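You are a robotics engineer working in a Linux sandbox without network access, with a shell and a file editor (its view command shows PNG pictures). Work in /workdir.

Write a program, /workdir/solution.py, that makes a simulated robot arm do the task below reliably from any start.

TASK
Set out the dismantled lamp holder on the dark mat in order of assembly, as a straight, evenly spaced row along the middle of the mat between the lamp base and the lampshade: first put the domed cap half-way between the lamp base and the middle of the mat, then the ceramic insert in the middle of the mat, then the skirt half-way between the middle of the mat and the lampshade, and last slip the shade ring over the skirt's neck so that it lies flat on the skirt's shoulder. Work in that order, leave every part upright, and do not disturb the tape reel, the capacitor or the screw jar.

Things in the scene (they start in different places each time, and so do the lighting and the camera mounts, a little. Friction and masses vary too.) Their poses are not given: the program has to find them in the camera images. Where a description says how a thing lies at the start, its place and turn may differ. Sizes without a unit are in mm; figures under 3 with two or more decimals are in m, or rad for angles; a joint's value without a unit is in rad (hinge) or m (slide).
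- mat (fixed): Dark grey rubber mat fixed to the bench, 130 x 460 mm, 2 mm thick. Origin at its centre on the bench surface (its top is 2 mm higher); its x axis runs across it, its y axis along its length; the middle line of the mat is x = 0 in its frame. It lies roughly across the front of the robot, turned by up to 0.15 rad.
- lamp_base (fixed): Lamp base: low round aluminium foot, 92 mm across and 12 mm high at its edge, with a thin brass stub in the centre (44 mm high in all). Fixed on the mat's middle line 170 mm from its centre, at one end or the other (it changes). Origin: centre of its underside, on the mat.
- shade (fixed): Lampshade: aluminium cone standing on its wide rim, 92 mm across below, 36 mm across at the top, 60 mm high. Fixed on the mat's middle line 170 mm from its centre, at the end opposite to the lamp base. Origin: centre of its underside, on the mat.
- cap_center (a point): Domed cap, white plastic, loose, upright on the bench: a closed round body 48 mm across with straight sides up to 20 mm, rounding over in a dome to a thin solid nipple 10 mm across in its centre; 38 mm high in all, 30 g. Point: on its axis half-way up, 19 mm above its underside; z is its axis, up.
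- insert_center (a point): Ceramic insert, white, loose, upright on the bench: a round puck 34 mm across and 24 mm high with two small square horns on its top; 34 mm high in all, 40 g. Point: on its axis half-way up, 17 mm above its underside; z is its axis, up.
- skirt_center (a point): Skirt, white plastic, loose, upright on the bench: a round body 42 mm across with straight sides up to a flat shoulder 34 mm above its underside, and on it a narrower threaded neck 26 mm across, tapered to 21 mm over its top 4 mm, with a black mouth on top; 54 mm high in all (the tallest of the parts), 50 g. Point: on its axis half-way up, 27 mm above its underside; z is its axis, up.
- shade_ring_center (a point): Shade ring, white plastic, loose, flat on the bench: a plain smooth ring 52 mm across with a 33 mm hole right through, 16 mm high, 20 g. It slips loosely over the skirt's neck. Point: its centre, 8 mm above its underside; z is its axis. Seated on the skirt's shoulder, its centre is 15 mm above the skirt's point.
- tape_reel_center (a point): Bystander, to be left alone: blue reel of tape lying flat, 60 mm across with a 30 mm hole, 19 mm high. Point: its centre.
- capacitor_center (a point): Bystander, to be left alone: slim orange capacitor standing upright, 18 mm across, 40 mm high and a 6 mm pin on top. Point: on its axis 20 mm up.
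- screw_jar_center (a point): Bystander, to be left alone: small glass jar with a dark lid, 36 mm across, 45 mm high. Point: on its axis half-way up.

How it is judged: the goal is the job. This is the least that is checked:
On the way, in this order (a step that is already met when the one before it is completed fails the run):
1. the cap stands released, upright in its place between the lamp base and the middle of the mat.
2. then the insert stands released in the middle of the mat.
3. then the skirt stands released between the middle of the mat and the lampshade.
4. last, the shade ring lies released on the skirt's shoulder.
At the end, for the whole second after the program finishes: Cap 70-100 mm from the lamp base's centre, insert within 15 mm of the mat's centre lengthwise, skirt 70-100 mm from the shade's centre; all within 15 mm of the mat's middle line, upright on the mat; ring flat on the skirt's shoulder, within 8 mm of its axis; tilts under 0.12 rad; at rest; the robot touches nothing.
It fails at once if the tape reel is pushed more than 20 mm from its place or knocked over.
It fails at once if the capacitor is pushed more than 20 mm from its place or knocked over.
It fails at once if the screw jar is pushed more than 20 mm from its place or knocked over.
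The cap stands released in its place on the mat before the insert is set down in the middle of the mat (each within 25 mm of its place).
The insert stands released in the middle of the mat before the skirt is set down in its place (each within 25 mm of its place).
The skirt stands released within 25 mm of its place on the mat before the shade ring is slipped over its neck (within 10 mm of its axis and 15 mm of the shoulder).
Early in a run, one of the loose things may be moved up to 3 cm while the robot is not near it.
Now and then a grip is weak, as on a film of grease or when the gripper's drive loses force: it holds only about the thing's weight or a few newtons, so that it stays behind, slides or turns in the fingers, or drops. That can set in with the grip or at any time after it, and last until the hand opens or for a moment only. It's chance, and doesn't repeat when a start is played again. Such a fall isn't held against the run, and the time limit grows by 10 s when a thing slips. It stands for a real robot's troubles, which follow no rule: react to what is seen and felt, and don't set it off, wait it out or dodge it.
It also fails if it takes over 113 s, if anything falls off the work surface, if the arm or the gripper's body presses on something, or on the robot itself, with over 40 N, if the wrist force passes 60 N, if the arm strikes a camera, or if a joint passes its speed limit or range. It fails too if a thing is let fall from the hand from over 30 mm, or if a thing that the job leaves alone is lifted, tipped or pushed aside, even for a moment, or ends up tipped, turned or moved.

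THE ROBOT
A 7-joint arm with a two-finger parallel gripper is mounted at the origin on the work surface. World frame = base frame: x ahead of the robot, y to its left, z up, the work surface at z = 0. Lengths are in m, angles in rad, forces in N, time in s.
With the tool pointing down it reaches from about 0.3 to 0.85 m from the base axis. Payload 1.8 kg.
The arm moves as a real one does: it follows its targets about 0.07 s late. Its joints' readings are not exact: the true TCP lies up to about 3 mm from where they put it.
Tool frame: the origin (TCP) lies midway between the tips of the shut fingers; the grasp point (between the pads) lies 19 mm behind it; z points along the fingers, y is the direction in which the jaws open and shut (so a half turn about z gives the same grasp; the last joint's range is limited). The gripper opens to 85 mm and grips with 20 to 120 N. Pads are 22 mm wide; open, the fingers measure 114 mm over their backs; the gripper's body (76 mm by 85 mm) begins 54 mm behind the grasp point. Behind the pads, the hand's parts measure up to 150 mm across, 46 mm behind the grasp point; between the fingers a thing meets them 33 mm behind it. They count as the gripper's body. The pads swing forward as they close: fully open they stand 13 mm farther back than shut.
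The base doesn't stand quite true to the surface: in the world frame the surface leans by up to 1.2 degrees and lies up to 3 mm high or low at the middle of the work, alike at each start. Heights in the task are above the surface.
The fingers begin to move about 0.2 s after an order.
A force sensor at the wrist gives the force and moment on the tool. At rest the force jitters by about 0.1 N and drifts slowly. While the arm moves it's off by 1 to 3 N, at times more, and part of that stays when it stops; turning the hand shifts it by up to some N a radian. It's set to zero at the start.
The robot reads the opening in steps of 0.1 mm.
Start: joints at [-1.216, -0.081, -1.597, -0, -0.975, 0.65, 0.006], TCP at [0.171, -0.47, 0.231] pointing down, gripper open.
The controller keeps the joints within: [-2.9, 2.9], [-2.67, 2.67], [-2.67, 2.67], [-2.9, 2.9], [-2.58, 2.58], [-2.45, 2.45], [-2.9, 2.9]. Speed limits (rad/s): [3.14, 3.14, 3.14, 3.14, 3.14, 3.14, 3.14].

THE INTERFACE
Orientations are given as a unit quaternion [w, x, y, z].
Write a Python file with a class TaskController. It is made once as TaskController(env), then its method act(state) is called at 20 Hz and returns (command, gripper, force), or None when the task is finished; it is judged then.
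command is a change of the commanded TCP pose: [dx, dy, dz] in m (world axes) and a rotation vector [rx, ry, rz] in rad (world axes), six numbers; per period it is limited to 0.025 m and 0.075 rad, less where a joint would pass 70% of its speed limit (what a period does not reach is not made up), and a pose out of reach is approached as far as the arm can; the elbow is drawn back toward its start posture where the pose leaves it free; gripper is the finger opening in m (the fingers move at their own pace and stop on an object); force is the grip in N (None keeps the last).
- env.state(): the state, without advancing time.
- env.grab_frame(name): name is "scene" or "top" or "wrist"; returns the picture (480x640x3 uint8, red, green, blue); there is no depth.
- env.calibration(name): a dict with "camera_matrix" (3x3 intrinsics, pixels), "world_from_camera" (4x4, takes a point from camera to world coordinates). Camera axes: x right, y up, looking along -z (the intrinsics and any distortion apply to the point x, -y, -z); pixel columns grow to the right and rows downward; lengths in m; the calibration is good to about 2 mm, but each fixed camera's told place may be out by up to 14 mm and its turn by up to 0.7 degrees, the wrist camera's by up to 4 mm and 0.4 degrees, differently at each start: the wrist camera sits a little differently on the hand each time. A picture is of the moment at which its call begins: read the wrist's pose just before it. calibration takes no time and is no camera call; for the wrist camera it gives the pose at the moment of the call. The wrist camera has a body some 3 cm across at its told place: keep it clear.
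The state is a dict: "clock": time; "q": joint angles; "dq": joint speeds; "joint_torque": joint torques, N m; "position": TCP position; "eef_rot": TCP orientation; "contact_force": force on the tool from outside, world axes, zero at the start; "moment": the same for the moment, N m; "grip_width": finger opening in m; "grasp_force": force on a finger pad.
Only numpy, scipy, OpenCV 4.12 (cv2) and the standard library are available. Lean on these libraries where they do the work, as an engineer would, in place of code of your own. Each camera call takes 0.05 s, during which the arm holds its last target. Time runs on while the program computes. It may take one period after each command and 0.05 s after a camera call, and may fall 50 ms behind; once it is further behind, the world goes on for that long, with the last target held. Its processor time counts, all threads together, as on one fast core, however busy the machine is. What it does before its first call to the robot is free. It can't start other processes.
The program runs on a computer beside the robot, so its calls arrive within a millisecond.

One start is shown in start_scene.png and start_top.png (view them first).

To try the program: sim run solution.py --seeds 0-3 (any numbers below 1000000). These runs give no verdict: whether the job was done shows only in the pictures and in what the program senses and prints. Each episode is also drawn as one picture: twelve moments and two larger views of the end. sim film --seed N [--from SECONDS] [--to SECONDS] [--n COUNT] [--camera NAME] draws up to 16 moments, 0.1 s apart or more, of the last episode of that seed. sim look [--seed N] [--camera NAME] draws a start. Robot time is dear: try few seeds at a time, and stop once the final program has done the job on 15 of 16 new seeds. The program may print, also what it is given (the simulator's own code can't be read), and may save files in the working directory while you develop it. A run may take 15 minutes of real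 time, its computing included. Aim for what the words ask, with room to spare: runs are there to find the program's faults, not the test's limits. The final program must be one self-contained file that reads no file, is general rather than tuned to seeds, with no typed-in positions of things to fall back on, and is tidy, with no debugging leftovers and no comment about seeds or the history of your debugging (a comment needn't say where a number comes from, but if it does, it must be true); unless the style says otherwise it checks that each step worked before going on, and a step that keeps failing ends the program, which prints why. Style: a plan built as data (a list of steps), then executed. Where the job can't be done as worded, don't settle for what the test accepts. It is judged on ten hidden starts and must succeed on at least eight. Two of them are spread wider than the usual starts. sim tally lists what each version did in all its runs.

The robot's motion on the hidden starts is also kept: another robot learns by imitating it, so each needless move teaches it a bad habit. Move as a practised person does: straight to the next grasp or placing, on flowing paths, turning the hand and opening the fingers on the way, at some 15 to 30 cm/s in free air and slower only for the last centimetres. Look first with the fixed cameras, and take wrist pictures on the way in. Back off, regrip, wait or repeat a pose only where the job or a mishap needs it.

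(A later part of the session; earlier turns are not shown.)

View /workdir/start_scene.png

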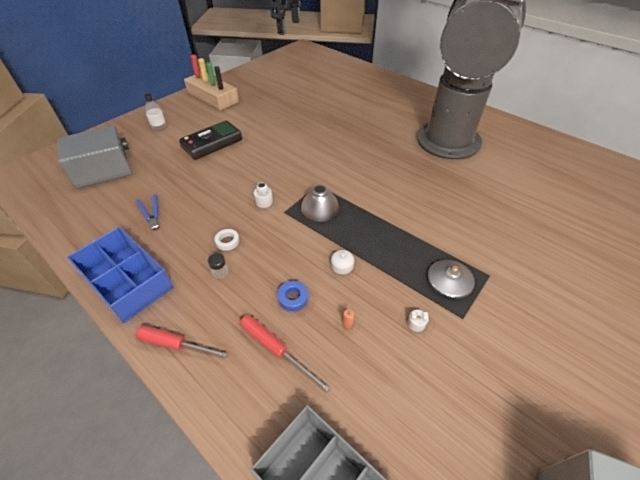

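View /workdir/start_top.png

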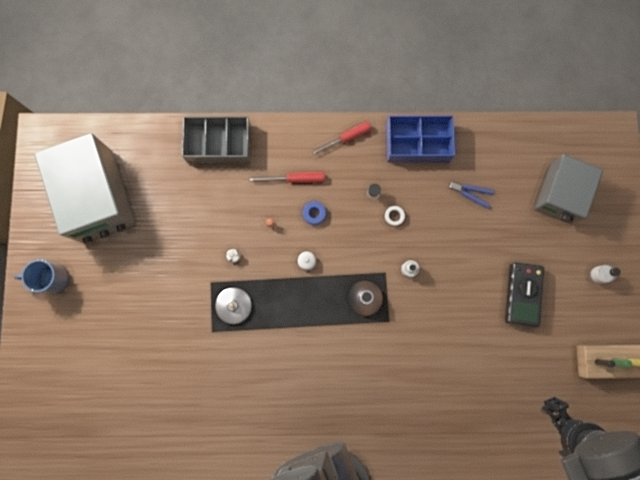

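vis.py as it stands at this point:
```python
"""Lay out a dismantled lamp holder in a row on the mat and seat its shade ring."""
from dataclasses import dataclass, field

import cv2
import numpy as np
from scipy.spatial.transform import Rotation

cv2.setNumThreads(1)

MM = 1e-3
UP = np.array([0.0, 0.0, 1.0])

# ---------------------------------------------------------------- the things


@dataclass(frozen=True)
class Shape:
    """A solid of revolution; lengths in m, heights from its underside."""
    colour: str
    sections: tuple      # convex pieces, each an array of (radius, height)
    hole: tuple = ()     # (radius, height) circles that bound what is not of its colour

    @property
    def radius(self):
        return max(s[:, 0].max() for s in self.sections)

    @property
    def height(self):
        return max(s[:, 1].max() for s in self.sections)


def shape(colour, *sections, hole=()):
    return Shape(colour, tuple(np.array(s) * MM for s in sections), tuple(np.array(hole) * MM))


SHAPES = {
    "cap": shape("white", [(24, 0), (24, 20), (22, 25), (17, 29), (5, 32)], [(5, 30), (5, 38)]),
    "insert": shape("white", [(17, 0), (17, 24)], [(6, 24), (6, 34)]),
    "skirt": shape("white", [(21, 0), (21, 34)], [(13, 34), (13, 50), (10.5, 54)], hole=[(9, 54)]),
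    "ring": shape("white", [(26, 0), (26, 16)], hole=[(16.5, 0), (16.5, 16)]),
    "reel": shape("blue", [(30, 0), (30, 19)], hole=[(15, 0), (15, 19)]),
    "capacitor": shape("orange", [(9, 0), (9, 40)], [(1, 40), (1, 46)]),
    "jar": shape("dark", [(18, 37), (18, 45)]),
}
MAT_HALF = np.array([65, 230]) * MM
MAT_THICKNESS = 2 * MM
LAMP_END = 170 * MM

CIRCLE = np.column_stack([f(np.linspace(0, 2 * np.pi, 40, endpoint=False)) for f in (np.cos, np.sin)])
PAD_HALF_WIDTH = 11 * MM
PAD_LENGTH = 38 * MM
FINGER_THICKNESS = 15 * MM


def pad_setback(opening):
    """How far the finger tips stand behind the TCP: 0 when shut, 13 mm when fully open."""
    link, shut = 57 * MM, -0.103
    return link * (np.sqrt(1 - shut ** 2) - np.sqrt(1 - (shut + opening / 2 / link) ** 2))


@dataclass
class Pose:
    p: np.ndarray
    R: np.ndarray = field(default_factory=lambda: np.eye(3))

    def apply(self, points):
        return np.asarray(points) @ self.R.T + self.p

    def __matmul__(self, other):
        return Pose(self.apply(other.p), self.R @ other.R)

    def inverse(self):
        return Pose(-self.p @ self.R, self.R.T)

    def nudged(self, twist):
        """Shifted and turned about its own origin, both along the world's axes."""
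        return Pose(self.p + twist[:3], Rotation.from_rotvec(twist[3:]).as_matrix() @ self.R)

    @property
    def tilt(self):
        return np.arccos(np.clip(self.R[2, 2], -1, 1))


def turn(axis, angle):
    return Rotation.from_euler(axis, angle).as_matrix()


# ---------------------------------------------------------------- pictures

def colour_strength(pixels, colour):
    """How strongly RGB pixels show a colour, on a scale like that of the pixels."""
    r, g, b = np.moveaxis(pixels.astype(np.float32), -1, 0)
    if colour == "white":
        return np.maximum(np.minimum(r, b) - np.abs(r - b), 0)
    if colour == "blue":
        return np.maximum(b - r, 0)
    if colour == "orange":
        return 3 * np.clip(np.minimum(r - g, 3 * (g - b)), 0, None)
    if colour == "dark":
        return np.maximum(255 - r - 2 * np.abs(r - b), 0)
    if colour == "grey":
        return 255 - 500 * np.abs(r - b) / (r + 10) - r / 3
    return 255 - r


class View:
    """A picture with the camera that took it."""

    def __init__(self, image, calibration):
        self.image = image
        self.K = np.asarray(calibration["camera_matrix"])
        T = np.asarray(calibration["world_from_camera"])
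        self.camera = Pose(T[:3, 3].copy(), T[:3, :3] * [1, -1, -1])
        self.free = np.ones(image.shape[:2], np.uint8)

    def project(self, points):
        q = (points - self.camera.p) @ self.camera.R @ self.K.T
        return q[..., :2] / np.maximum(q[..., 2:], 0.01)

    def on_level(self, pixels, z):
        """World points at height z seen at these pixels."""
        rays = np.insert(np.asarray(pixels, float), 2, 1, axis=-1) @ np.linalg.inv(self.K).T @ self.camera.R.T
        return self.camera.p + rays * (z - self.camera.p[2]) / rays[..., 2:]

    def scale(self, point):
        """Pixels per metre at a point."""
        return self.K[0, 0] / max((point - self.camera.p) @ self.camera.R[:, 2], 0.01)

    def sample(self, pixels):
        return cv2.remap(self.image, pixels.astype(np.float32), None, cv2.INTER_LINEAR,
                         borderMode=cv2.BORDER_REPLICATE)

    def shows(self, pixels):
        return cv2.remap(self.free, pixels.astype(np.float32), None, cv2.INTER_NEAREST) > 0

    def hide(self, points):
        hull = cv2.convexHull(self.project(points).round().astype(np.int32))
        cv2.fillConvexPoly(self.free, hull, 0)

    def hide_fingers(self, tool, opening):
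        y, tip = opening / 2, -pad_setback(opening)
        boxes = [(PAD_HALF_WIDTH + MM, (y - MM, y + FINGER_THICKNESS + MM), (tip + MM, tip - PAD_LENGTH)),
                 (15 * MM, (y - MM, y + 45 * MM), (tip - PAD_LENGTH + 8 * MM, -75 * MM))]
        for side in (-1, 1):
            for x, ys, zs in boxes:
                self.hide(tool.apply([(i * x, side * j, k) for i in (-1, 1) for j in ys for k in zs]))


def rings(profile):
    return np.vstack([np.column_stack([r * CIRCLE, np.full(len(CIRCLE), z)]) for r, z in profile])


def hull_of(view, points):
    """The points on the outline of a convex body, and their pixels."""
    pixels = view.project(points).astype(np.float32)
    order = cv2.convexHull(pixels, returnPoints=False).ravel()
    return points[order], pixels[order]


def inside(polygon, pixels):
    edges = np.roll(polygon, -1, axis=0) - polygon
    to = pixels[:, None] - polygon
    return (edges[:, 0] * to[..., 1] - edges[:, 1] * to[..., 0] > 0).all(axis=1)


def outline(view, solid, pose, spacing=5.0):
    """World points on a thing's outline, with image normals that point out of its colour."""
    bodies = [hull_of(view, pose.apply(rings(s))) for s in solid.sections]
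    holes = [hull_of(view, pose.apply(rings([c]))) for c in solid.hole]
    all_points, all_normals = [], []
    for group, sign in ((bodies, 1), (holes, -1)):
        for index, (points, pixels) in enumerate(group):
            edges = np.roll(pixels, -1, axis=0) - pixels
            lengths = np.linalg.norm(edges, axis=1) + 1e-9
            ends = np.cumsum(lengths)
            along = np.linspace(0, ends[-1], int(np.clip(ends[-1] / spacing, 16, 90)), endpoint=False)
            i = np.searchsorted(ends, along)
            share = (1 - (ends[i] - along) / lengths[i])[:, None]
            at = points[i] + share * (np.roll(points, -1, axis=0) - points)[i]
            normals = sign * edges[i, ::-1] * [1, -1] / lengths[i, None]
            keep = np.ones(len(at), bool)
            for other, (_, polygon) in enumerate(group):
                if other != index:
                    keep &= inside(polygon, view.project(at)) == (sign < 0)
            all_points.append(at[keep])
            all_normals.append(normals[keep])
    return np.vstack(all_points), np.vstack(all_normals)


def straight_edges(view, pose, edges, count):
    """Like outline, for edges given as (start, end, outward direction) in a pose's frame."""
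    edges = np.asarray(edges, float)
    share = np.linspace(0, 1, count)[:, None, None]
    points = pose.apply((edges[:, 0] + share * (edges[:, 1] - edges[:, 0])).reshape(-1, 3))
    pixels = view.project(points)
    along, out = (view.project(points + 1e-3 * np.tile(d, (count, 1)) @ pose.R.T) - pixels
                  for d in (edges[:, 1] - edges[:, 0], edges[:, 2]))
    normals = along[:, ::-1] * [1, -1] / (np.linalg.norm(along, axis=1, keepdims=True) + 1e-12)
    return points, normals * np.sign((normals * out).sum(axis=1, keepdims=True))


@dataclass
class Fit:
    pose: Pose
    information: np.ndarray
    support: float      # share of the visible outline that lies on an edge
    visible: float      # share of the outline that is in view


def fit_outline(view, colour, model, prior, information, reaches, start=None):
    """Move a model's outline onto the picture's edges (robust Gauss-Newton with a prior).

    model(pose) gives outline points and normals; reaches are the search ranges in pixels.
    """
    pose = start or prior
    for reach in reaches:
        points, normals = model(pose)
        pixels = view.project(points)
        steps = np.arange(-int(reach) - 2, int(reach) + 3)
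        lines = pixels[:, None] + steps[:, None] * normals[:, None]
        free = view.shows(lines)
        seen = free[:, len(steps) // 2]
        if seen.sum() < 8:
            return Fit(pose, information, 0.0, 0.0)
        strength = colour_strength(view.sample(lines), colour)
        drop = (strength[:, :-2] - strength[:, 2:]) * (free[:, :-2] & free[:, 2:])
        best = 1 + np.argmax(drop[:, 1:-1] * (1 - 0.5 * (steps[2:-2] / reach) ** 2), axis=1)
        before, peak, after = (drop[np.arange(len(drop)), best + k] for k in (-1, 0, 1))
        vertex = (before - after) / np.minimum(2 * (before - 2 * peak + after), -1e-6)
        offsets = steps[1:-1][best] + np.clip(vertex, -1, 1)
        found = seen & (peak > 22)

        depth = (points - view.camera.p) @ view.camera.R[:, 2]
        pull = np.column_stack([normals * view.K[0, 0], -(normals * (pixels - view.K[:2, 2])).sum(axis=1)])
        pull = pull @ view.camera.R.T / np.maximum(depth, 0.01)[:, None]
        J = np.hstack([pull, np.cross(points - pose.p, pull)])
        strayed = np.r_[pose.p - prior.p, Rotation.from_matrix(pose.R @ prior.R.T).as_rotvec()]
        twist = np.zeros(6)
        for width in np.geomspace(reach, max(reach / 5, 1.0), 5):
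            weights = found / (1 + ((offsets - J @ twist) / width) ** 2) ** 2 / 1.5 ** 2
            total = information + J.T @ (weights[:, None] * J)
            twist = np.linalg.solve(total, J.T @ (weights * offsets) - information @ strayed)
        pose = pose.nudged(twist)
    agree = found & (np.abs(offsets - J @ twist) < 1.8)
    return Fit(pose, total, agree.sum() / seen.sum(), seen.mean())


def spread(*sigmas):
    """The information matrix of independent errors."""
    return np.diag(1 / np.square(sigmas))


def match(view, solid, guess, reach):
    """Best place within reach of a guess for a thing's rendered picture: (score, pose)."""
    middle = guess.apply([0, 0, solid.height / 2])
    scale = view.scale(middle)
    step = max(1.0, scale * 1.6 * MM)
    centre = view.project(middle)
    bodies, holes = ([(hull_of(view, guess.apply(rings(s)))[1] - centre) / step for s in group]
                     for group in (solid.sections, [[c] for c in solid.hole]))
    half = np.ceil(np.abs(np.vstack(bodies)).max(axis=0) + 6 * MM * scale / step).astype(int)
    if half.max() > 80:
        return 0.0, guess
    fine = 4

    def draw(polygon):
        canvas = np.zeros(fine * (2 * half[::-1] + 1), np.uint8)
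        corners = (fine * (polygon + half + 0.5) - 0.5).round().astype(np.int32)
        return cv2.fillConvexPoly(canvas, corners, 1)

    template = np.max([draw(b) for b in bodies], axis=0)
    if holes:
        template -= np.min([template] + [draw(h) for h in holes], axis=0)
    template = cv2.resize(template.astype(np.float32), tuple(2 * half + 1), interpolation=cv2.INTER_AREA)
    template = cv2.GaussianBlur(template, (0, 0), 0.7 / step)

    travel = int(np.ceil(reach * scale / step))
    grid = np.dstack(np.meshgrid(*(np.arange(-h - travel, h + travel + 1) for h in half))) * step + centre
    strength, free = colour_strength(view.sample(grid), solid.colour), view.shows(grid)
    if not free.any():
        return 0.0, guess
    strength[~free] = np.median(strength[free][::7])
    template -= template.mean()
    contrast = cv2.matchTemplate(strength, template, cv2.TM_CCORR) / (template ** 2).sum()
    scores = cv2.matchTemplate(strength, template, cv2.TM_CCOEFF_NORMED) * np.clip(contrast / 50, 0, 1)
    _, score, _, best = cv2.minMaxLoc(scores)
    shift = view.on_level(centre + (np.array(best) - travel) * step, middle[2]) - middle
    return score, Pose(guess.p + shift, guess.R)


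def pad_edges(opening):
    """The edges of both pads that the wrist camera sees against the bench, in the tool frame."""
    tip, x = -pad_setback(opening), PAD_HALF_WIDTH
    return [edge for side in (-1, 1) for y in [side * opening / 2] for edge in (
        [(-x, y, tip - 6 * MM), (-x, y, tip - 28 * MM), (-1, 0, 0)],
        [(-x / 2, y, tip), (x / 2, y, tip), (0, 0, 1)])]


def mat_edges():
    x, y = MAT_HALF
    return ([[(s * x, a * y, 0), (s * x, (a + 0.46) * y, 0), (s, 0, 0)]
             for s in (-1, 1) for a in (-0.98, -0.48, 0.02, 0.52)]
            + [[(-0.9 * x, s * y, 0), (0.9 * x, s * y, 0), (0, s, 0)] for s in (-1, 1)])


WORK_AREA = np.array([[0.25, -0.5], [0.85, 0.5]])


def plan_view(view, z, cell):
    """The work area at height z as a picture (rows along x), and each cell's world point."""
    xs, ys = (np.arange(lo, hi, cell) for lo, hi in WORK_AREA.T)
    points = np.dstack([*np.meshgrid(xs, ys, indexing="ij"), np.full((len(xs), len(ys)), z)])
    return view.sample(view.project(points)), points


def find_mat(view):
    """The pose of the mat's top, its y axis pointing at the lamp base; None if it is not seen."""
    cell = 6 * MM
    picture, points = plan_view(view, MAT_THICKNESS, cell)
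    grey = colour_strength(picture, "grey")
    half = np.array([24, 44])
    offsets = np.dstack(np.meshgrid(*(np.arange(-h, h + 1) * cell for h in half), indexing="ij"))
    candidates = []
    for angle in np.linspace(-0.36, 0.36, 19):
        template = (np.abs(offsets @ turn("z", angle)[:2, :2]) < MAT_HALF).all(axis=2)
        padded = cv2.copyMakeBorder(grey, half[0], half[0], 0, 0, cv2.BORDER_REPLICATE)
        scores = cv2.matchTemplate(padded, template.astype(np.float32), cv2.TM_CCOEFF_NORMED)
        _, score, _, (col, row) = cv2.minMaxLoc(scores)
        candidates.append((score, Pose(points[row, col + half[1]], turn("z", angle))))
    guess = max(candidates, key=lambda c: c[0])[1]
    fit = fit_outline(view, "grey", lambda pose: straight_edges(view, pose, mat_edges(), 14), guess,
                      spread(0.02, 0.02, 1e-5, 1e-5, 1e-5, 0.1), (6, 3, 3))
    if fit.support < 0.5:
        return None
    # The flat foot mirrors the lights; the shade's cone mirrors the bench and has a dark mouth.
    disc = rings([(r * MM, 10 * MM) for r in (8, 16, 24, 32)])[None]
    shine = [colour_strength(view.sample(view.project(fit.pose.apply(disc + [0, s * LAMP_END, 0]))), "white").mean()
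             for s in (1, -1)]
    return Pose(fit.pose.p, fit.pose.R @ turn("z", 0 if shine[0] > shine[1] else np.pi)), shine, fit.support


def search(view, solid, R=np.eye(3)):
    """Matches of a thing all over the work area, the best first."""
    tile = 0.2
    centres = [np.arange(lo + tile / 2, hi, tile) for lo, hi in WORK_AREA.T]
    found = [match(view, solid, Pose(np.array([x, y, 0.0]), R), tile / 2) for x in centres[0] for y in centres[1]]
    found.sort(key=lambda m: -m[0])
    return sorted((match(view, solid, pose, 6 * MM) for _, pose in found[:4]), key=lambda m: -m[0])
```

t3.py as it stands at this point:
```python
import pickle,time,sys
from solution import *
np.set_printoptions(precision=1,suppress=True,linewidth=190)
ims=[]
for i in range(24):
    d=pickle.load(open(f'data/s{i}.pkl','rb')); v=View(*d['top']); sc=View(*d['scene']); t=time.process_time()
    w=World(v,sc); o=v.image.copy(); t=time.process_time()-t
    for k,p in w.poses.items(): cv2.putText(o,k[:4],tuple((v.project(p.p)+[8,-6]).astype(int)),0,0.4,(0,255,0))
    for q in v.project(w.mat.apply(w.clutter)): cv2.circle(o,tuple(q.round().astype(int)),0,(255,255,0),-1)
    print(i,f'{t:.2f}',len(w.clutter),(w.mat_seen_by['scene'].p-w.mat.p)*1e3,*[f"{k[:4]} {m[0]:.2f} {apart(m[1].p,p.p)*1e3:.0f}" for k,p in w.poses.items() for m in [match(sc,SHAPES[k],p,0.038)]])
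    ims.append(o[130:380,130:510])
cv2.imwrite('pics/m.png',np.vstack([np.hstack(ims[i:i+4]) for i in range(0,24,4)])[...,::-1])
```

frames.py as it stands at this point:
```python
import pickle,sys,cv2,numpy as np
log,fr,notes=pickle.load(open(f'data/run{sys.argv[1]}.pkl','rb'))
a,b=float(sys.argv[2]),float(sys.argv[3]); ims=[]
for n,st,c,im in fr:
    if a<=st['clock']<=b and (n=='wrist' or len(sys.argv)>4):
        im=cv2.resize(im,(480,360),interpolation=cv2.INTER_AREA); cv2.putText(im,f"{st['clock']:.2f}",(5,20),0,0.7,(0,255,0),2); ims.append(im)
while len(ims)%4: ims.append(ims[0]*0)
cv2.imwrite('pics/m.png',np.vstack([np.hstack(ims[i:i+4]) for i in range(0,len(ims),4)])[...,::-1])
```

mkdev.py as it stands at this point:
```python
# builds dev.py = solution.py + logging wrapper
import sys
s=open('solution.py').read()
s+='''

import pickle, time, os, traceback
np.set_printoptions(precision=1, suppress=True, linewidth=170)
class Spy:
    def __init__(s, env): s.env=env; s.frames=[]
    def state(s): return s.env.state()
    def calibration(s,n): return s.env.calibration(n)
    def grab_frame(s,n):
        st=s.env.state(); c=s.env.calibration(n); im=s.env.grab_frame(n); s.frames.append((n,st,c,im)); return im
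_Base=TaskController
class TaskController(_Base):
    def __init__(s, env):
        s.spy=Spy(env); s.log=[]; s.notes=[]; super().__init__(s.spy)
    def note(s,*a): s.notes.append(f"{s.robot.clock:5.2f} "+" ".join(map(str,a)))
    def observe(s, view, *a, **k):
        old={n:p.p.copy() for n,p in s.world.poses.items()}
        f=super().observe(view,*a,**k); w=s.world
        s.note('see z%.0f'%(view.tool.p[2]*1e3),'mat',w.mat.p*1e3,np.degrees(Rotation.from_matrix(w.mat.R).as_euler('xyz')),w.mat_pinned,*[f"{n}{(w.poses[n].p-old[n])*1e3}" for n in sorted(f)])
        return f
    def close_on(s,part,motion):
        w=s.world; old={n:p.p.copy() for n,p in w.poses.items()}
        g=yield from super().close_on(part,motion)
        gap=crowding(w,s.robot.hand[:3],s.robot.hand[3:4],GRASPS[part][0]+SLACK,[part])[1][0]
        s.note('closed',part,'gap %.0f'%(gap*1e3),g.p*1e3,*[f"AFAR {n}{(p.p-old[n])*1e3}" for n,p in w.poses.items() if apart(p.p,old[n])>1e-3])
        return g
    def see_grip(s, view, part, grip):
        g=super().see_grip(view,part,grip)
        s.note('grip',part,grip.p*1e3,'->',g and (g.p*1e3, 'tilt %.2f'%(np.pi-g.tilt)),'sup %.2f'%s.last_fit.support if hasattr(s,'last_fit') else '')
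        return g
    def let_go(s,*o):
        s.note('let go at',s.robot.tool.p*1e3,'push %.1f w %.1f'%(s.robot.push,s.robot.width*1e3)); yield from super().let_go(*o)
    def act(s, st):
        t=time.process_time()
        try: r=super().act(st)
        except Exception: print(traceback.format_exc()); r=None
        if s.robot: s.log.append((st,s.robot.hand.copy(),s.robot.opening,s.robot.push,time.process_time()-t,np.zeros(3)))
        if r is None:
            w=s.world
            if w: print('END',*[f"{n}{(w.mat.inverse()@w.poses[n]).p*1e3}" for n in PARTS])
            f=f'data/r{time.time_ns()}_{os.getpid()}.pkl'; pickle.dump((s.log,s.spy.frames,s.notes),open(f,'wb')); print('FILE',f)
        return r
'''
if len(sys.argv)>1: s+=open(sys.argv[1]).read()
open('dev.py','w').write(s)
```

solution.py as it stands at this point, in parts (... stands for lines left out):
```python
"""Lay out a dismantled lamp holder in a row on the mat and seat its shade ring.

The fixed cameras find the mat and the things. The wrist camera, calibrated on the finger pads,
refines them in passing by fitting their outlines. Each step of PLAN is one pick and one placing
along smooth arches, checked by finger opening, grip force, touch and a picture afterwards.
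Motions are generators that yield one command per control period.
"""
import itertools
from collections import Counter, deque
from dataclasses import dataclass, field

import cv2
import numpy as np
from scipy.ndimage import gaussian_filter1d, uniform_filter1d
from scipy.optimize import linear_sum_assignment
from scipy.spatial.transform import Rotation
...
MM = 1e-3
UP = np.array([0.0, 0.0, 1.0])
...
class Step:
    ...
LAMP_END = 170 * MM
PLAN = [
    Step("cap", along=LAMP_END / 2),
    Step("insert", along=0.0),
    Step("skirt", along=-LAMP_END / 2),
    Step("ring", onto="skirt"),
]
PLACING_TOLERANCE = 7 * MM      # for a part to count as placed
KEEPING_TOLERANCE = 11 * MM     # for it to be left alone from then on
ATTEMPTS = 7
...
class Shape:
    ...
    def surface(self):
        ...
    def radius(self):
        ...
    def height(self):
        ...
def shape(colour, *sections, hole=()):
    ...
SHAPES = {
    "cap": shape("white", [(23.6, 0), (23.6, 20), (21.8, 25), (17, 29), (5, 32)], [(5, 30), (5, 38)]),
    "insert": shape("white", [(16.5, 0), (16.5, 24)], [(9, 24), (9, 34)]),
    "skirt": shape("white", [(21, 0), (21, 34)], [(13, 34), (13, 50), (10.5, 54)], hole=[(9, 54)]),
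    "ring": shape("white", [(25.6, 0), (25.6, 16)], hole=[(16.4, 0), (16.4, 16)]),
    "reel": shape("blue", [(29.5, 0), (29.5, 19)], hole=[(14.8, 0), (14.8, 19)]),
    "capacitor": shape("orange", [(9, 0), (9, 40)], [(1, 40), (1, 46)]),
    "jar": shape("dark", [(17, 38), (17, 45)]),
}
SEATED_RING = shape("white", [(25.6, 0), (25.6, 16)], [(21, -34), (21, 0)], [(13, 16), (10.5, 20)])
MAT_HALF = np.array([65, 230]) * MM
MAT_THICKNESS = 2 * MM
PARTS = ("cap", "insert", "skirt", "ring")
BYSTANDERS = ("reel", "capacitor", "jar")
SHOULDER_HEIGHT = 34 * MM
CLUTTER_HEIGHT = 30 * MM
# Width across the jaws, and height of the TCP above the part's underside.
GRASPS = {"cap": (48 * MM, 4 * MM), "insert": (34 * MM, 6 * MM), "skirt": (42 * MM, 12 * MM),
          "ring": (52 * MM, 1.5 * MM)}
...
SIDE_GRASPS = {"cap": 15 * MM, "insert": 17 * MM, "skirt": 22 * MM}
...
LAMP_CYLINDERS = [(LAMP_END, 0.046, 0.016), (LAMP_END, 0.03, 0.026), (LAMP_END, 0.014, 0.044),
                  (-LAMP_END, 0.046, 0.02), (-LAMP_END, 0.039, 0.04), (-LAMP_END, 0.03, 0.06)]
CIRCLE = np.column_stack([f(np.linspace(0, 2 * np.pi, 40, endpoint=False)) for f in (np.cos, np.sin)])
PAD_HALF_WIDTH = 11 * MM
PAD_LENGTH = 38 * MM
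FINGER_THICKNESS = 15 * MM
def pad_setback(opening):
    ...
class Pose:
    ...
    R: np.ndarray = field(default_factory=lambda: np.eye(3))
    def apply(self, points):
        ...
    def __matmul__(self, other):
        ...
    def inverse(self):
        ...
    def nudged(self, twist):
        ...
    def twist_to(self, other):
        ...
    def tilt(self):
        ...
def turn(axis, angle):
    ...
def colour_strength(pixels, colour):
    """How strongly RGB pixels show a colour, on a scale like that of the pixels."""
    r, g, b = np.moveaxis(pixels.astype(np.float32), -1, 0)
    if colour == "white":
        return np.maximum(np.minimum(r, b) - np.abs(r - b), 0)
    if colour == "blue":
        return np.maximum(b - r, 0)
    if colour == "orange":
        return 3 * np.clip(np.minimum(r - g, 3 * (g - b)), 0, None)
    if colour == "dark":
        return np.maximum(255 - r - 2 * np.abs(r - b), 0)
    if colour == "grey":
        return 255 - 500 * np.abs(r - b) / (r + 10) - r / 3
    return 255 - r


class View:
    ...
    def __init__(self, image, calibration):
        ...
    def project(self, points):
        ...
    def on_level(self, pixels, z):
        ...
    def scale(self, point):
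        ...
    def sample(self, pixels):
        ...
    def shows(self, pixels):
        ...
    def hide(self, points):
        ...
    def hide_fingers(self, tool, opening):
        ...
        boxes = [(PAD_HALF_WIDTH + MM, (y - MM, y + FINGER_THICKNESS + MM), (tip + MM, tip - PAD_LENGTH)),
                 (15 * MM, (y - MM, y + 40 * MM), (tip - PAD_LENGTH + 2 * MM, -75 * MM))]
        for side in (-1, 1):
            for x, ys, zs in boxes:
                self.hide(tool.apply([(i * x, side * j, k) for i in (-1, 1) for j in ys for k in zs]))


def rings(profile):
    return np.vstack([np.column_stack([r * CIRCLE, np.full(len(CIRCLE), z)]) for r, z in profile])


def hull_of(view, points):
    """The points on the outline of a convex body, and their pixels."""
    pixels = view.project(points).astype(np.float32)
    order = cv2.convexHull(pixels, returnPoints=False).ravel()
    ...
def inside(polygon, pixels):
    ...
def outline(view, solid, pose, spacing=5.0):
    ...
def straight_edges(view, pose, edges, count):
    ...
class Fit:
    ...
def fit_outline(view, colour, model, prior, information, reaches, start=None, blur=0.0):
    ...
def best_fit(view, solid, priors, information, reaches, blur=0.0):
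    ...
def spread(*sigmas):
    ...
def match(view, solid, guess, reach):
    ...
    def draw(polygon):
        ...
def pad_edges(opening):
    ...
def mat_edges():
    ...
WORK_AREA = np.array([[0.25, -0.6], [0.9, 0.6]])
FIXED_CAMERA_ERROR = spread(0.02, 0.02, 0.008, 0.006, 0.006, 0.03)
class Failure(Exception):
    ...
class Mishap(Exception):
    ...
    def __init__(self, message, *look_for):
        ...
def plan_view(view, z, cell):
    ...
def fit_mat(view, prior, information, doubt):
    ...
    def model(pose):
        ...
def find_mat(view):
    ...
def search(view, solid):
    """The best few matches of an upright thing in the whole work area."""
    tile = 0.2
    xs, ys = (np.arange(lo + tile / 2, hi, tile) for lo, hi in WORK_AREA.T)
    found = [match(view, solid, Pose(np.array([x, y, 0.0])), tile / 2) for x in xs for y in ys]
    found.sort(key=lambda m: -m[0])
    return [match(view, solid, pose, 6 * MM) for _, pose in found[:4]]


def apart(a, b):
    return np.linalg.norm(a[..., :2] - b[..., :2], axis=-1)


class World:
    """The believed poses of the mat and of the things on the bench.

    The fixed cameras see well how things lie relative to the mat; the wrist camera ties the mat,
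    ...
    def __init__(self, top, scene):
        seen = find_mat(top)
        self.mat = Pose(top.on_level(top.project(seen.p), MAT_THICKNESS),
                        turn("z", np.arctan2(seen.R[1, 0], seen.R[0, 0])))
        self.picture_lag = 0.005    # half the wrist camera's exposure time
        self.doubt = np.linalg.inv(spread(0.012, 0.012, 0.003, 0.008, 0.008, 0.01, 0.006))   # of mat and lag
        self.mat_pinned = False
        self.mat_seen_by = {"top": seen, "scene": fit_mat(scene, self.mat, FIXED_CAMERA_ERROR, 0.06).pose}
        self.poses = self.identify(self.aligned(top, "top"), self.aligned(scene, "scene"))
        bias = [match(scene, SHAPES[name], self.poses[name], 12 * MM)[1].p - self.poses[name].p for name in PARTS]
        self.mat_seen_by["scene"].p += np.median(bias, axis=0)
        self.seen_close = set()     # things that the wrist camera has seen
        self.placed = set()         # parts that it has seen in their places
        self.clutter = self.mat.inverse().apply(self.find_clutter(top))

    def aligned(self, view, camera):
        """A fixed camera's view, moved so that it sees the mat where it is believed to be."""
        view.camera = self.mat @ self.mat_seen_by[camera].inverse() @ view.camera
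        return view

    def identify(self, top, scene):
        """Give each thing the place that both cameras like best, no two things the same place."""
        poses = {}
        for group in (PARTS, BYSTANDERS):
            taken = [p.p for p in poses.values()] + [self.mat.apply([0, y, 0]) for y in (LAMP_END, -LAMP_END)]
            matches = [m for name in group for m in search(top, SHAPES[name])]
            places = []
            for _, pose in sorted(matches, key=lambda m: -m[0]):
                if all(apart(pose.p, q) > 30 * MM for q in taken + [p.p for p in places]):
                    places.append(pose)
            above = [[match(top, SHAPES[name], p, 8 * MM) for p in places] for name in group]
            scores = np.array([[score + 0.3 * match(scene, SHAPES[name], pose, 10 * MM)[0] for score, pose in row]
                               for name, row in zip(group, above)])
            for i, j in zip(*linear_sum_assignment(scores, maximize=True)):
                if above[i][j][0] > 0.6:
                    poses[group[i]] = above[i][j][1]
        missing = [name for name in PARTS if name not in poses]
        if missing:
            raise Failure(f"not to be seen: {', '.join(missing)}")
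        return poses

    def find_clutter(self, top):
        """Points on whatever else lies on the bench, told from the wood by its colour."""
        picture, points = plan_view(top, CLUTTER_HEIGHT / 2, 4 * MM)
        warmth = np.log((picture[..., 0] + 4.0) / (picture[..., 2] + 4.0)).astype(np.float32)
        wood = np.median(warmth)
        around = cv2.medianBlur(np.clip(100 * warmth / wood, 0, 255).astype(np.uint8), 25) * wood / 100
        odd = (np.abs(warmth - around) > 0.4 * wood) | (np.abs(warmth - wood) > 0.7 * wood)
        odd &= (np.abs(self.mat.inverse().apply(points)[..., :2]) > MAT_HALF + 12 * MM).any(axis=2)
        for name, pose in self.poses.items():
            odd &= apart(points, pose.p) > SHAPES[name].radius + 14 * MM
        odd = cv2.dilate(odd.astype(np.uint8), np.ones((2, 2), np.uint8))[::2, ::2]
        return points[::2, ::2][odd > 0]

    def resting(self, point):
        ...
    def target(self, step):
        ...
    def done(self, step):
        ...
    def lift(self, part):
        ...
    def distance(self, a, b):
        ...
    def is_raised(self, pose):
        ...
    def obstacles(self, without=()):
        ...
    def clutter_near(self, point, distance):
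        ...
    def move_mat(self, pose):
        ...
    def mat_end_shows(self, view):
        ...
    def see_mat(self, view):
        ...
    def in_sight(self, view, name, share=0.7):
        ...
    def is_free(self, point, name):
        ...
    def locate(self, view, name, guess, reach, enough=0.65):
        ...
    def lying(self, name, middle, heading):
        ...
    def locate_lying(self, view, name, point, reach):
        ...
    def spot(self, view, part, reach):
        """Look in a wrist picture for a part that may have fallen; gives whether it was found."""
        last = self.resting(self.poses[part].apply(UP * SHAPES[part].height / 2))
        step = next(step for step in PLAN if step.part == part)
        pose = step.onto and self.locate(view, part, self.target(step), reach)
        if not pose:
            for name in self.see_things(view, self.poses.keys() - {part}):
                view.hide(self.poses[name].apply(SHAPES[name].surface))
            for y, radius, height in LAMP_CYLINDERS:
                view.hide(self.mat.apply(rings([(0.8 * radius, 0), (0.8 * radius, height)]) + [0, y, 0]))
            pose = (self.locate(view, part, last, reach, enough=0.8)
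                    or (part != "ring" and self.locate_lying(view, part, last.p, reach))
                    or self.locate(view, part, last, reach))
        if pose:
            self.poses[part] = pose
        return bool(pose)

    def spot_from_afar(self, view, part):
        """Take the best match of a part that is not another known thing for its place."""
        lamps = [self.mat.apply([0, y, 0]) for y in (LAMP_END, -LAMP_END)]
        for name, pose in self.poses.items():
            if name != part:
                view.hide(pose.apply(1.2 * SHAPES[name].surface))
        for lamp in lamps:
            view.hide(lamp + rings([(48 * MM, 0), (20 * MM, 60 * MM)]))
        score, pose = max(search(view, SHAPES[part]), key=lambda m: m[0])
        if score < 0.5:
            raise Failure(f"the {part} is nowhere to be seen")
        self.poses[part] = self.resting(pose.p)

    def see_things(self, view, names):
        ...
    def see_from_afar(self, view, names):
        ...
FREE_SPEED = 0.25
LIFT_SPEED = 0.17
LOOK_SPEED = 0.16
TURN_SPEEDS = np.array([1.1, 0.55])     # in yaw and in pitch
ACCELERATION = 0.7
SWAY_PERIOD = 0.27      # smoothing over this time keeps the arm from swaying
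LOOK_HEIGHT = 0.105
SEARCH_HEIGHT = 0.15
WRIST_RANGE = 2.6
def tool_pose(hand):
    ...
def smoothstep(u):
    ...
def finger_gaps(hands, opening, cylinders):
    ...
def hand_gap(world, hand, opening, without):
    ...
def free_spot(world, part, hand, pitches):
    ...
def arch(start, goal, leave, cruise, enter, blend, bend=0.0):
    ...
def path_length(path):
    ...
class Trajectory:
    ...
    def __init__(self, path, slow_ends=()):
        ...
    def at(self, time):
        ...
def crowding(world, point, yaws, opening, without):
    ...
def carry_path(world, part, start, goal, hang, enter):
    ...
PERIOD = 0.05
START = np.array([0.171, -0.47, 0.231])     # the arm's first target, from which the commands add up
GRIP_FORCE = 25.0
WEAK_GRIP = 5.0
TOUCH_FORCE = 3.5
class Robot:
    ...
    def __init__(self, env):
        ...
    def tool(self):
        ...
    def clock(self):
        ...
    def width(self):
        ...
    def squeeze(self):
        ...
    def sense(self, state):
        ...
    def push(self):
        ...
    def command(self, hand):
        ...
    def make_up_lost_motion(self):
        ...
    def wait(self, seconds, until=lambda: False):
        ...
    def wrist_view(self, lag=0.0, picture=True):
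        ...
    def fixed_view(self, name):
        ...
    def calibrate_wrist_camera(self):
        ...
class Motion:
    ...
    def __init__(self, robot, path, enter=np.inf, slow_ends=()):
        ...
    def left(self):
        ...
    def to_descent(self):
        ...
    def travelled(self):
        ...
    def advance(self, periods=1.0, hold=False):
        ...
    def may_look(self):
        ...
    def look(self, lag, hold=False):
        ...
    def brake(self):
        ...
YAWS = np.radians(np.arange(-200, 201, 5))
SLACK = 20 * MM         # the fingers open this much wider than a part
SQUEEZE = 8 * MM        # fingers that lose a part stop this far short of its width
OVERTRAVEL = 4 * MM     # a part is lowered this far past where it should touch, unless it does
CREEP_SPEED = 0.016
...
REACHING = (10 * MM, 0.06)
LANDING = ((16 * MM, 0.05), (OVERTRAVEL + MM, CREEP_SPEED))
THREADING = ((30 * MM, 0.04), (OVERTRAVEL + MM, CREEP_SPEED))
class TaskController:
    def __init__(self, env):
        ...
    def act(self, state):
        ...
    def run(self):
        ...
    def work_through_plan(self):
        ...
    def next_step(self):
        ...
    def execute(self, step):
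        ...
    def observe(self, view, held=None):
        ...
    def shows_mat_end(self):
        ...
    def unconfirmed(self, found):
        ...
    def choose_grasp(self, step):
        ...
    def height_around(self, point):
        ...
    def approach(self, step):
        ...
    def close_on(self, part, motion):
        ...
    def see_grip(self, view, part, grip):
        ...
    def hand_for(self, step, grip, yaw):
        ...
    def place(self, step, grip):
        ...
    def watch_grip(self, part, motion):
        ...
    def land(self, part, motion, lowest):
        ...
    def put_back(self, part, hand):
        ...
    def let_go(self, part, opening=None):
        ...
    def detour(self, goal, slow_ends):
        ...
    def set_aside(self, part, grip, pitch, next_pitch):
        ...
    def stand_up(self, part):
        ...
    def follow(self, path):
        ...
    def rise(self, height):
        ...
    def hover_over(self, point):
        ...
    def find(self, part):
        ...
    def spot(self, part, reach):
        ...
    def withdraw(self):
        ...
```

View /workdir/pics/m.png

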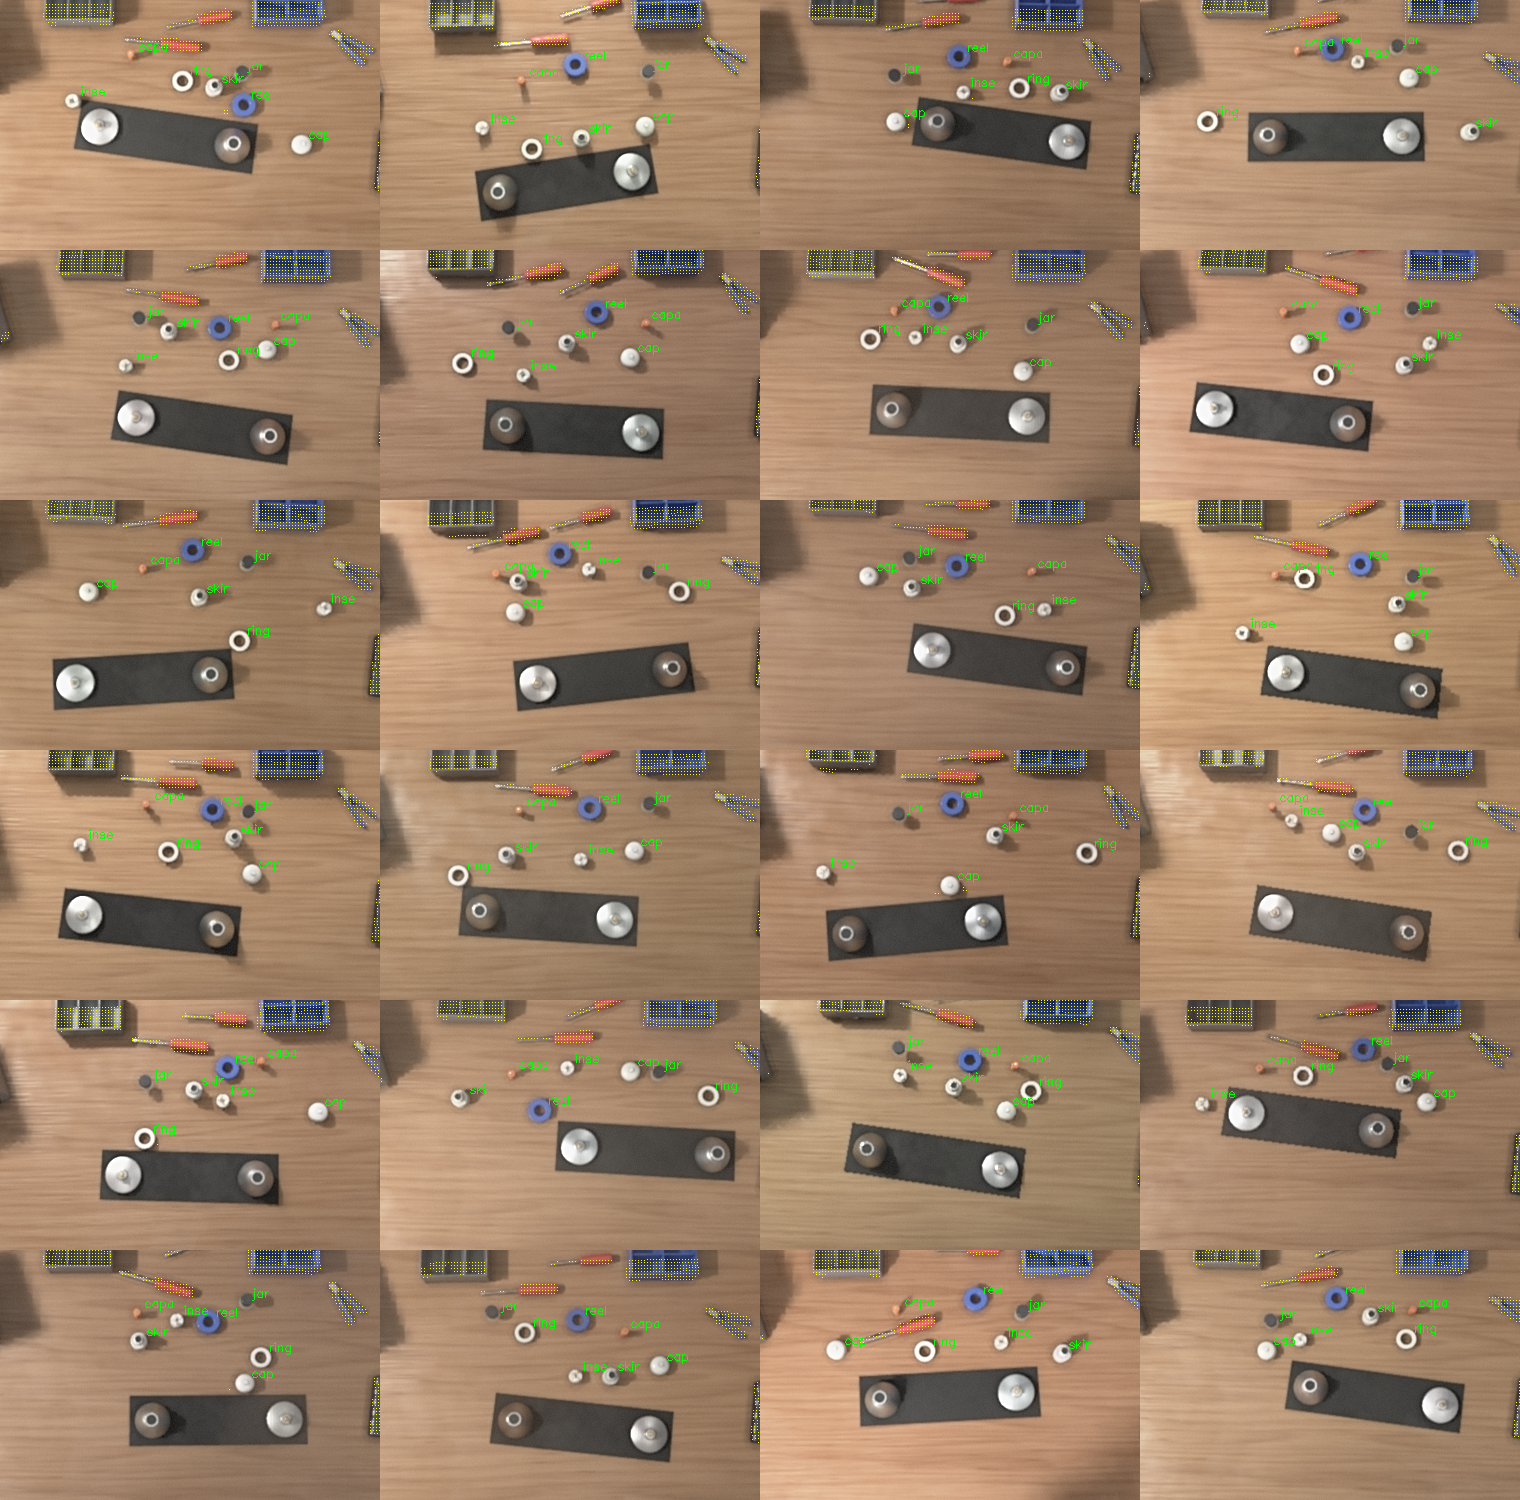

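```bash
cd /workdir; python3 - <<'E'
exec(open('ed.py').read())
rep('import itertools\n','import copy\nimport itertools\n')
between('    def identify(','    def find_clutter','''    def without_known(self, view, names):
        """A copy of a view in which the lamp base, the shade and the named things are hidden."""
        view = copy.deepcopy(view)
        for y in (LAMP_END, -LAMP_END):
            view.hide(self.mat.apply(rings([(46 * MM, 0), (46 * MM, 12 * MM), (18 * MM, 60 * MM)]) + [0, y, 0]))
        for name in names:
            view.hide(self.poses[name].apply(1.1 * SHAPES[name].surface))
        return view

    def identify(self, names, top, scene):
        """Give each named thing the place that both cameras like best, no two of them the same place."""
        top = self.without_known(top, self.poses)
        rest, places = copy.deepcopy(top), []
        for name in names:
            matches = search(rest, SHAPES[name])
            rest.hide(matches[0][1].apply(rings([(25 * MM, 0), (25 * MM, 40 * MM)])))
            for _, pose in matches[:3]:
                if all(apart(pose.p, place.p) > 26 * MM for place in places):
                    places.append(pose)
        above = [[match(top, SHAPES[name], place, 10 * MM) for place in places] for name in names]
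        scores = np.array([[score + 0.3 * match(scene, SHAPES[name], pose, 10 * MM)[0] for score, pose in row]
                           for name, row in zip(names, above)])
        for i, j in zip(*linear_sum_assignment(scores, maximize=True)):
            if above[i][j][0] > 0.6:
                self.poses[names[i]] = above[i][j][1]

''')
rep('''        self.poses = self.identify(self.aligned(top, "top"), self.aligned(scene, "scene"))
''','''        top, scene = self.aligned(top, "top"), self.aligned(scene, "scene")
        self.poses = {}
        self.identify(PARTS, top, scene)
        if missing := [name for name in PARTS if name not in self.poses]:
            raise Failure(f"not to be seen: {', '.join(missing)}")
        self.identify(BYSTANDERS, top, scene)
''')
rep('PARTS = ("cap", "insert", "skirt", "ring")','PARTS = ("ring", "cap", "insert", "skirt")      # the easiest to tell from the others first')
rep('''    return [match(view, solid, pose, 6 * MM) for _, pose in found[:4]]''','''    return sorted((match(view, solid, pose, 6 * MM) for _, pose in found[:4]), key=lambda m: -m[0])''')
rep('"""The best few matches of an upright thing in the whole work area."""','"""The best few matches of an upright thing in the whole work area, the best first."""')
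between('''            for name in self.see_things(view, self.poses.keys() - {part}):''','''            pose = (self.locate(view, part, last, reach, enough''','''            view = self.without_known(view, self.see_things(view, self.poses.keys() - {part}))
''')
between('''        lamps = [self.mat.apply([0, y, 0]) for y in (LAMP_END, -LAMP_END)]
        for name, pose''','''        if score < 0.5:
            raise Failure(f"the {part} is nowhere''','''        score, pose = search(self.without_known(view, self.poses.keys() - {part}), SHAPES[part])[0]
''')
rep('''        odd = cv2.dilate(odd.astype(np.uint8), np.ones''','''        _, labels, stats, _ = cv2.connectedComponentsWithStats(odd.astype(np.uint8))
        odd &= stats[labels, cv2.CC_STAT_AREA] >= 15
        odd = cv2.dilate(odd.astype(np.uint8), np.ones''')
rep('''    return 255 - r


class View''','''    if colour == "black":
        return 255 - r
    raise ValueError(colour)


class View''')
rep('''def rings(profile):
''','''def rings(profile):
    """Points on the circles given as (radius, height) around the z axis."""
''')
rep('''def apart(a, b):
''','''def apart(a, b):
    """Horizontal distance."""
''')
save()
E
cat > t8.py <<'E'
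import pickle,time,glob
import solution as S
from solution import *
M=[]; ol=S.linear_sum_assignment
def lsa(sc,maximize):
    i,j=ol(sc,maximize=True); best=sc[i,j].sum(); m=[]
    for a,b in zip(i,j):
        t=sc.copy(); t[a,b]=-9; k,l=ol(t,maximize=True); m.append(best-t[k,l].sum())
    M.append(min(m)); return i,j
S.linear_sum_assignment=lsa
ims=[]
for i in range(31):
    if i<24: d=pickle.load(open(f'data/s{i}.pkl','rb')); v=View(*d['top']); sc=View(*d['scene'])
    else: fr=pickle.load(open(f'data/run{i}.pkl','rb'))[1]; v=View(fr[1][3],fr[1][2]); sc=View(fr[2][3],fr[2][2])
    t=time.process_time(); w=World(v,sc); t=time.process_time()-t; o=v.image.copy()
    print(i,f'{t:.2f}',len(w.poses),np.round(M[-2:],2),end=' | ')
    for k,p in w.poses.items(): cv2.putText(o,k[:4],tuple((v.project(p.p)+[8,-6]).astype(int)),0,0.4,(0,255,0))
    for q in v.project(w.mat.apply(w.clutter)): cv2.circle(o,tuple(q.round().astype(int)),0,(255,255,0),-1)
    ims.append(o[150:350,140:500])
ims.append(ims[0]*0)
cv2.imwrite('pics/m.png',np.vstack([np.hstack(ims[i:i+4]) for i in range(0,32,4)])[...,::-1])
E
OMP_NUM_THREADS=1 python3 t8.py; sed -i 's/for n in PARTS\])/for n in ("cap","insert","skirt","ring")])/' mkdev.py
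```

View /workdir/pics/m.png

```text
0 0.43 7 [0.16 0.3 ] | 1 0.44 7 [0.17 0.44] | 2 0.39 7 [0.21 0.53] | 3 0.42 7 [0.2  0.57] | 4 0.41 7 [0.14 0.57] | 5 0.39 7 [0.15 0.38] | 6 0.36 7 [0.16 0.42] | 7 0.37 7 [0.21 0.58] | 8 0.37 7 [0.17 0.5 ] | 9 0.38 7 [0.15 0.49] | 10 0.38 7 [0.17 0.46] | 11 0.40 7 [0.17 0.46] | 12 0.41 7 [0.17 0.49] | 13 0.42 7 [0.13 0.4 ] | 14 0.43 7 [0.17 0.32] | 15 0.41 7 [0.17 0.44] | 16 0.45 7 [0.13 0.37] | 17 0.39 7 [0.1  0.44] | 18 0.38 7 [0.15 0.42] | 19 0.40 7 [0.13 0.47] | 20 0.39 7 [0.14 0.47] | 21 0.40 7 [0.15 0.38] | 22 0.39 7 [0.19 0.54] | 23 0.38 7 [0.19 0.44] | 24 0.40 7 [0.11 0.45] | 25 0.37 7 [0.08 0.35] | 26 0.40 7 [0.15 0.52] | 27 0.40 7 [0.18 0.59] | 28 0.38 7 [0.18 0.56] | 29 0.39 7 [0.16 0.54] | 30 0.40 7 [0.15 0.53] |
```

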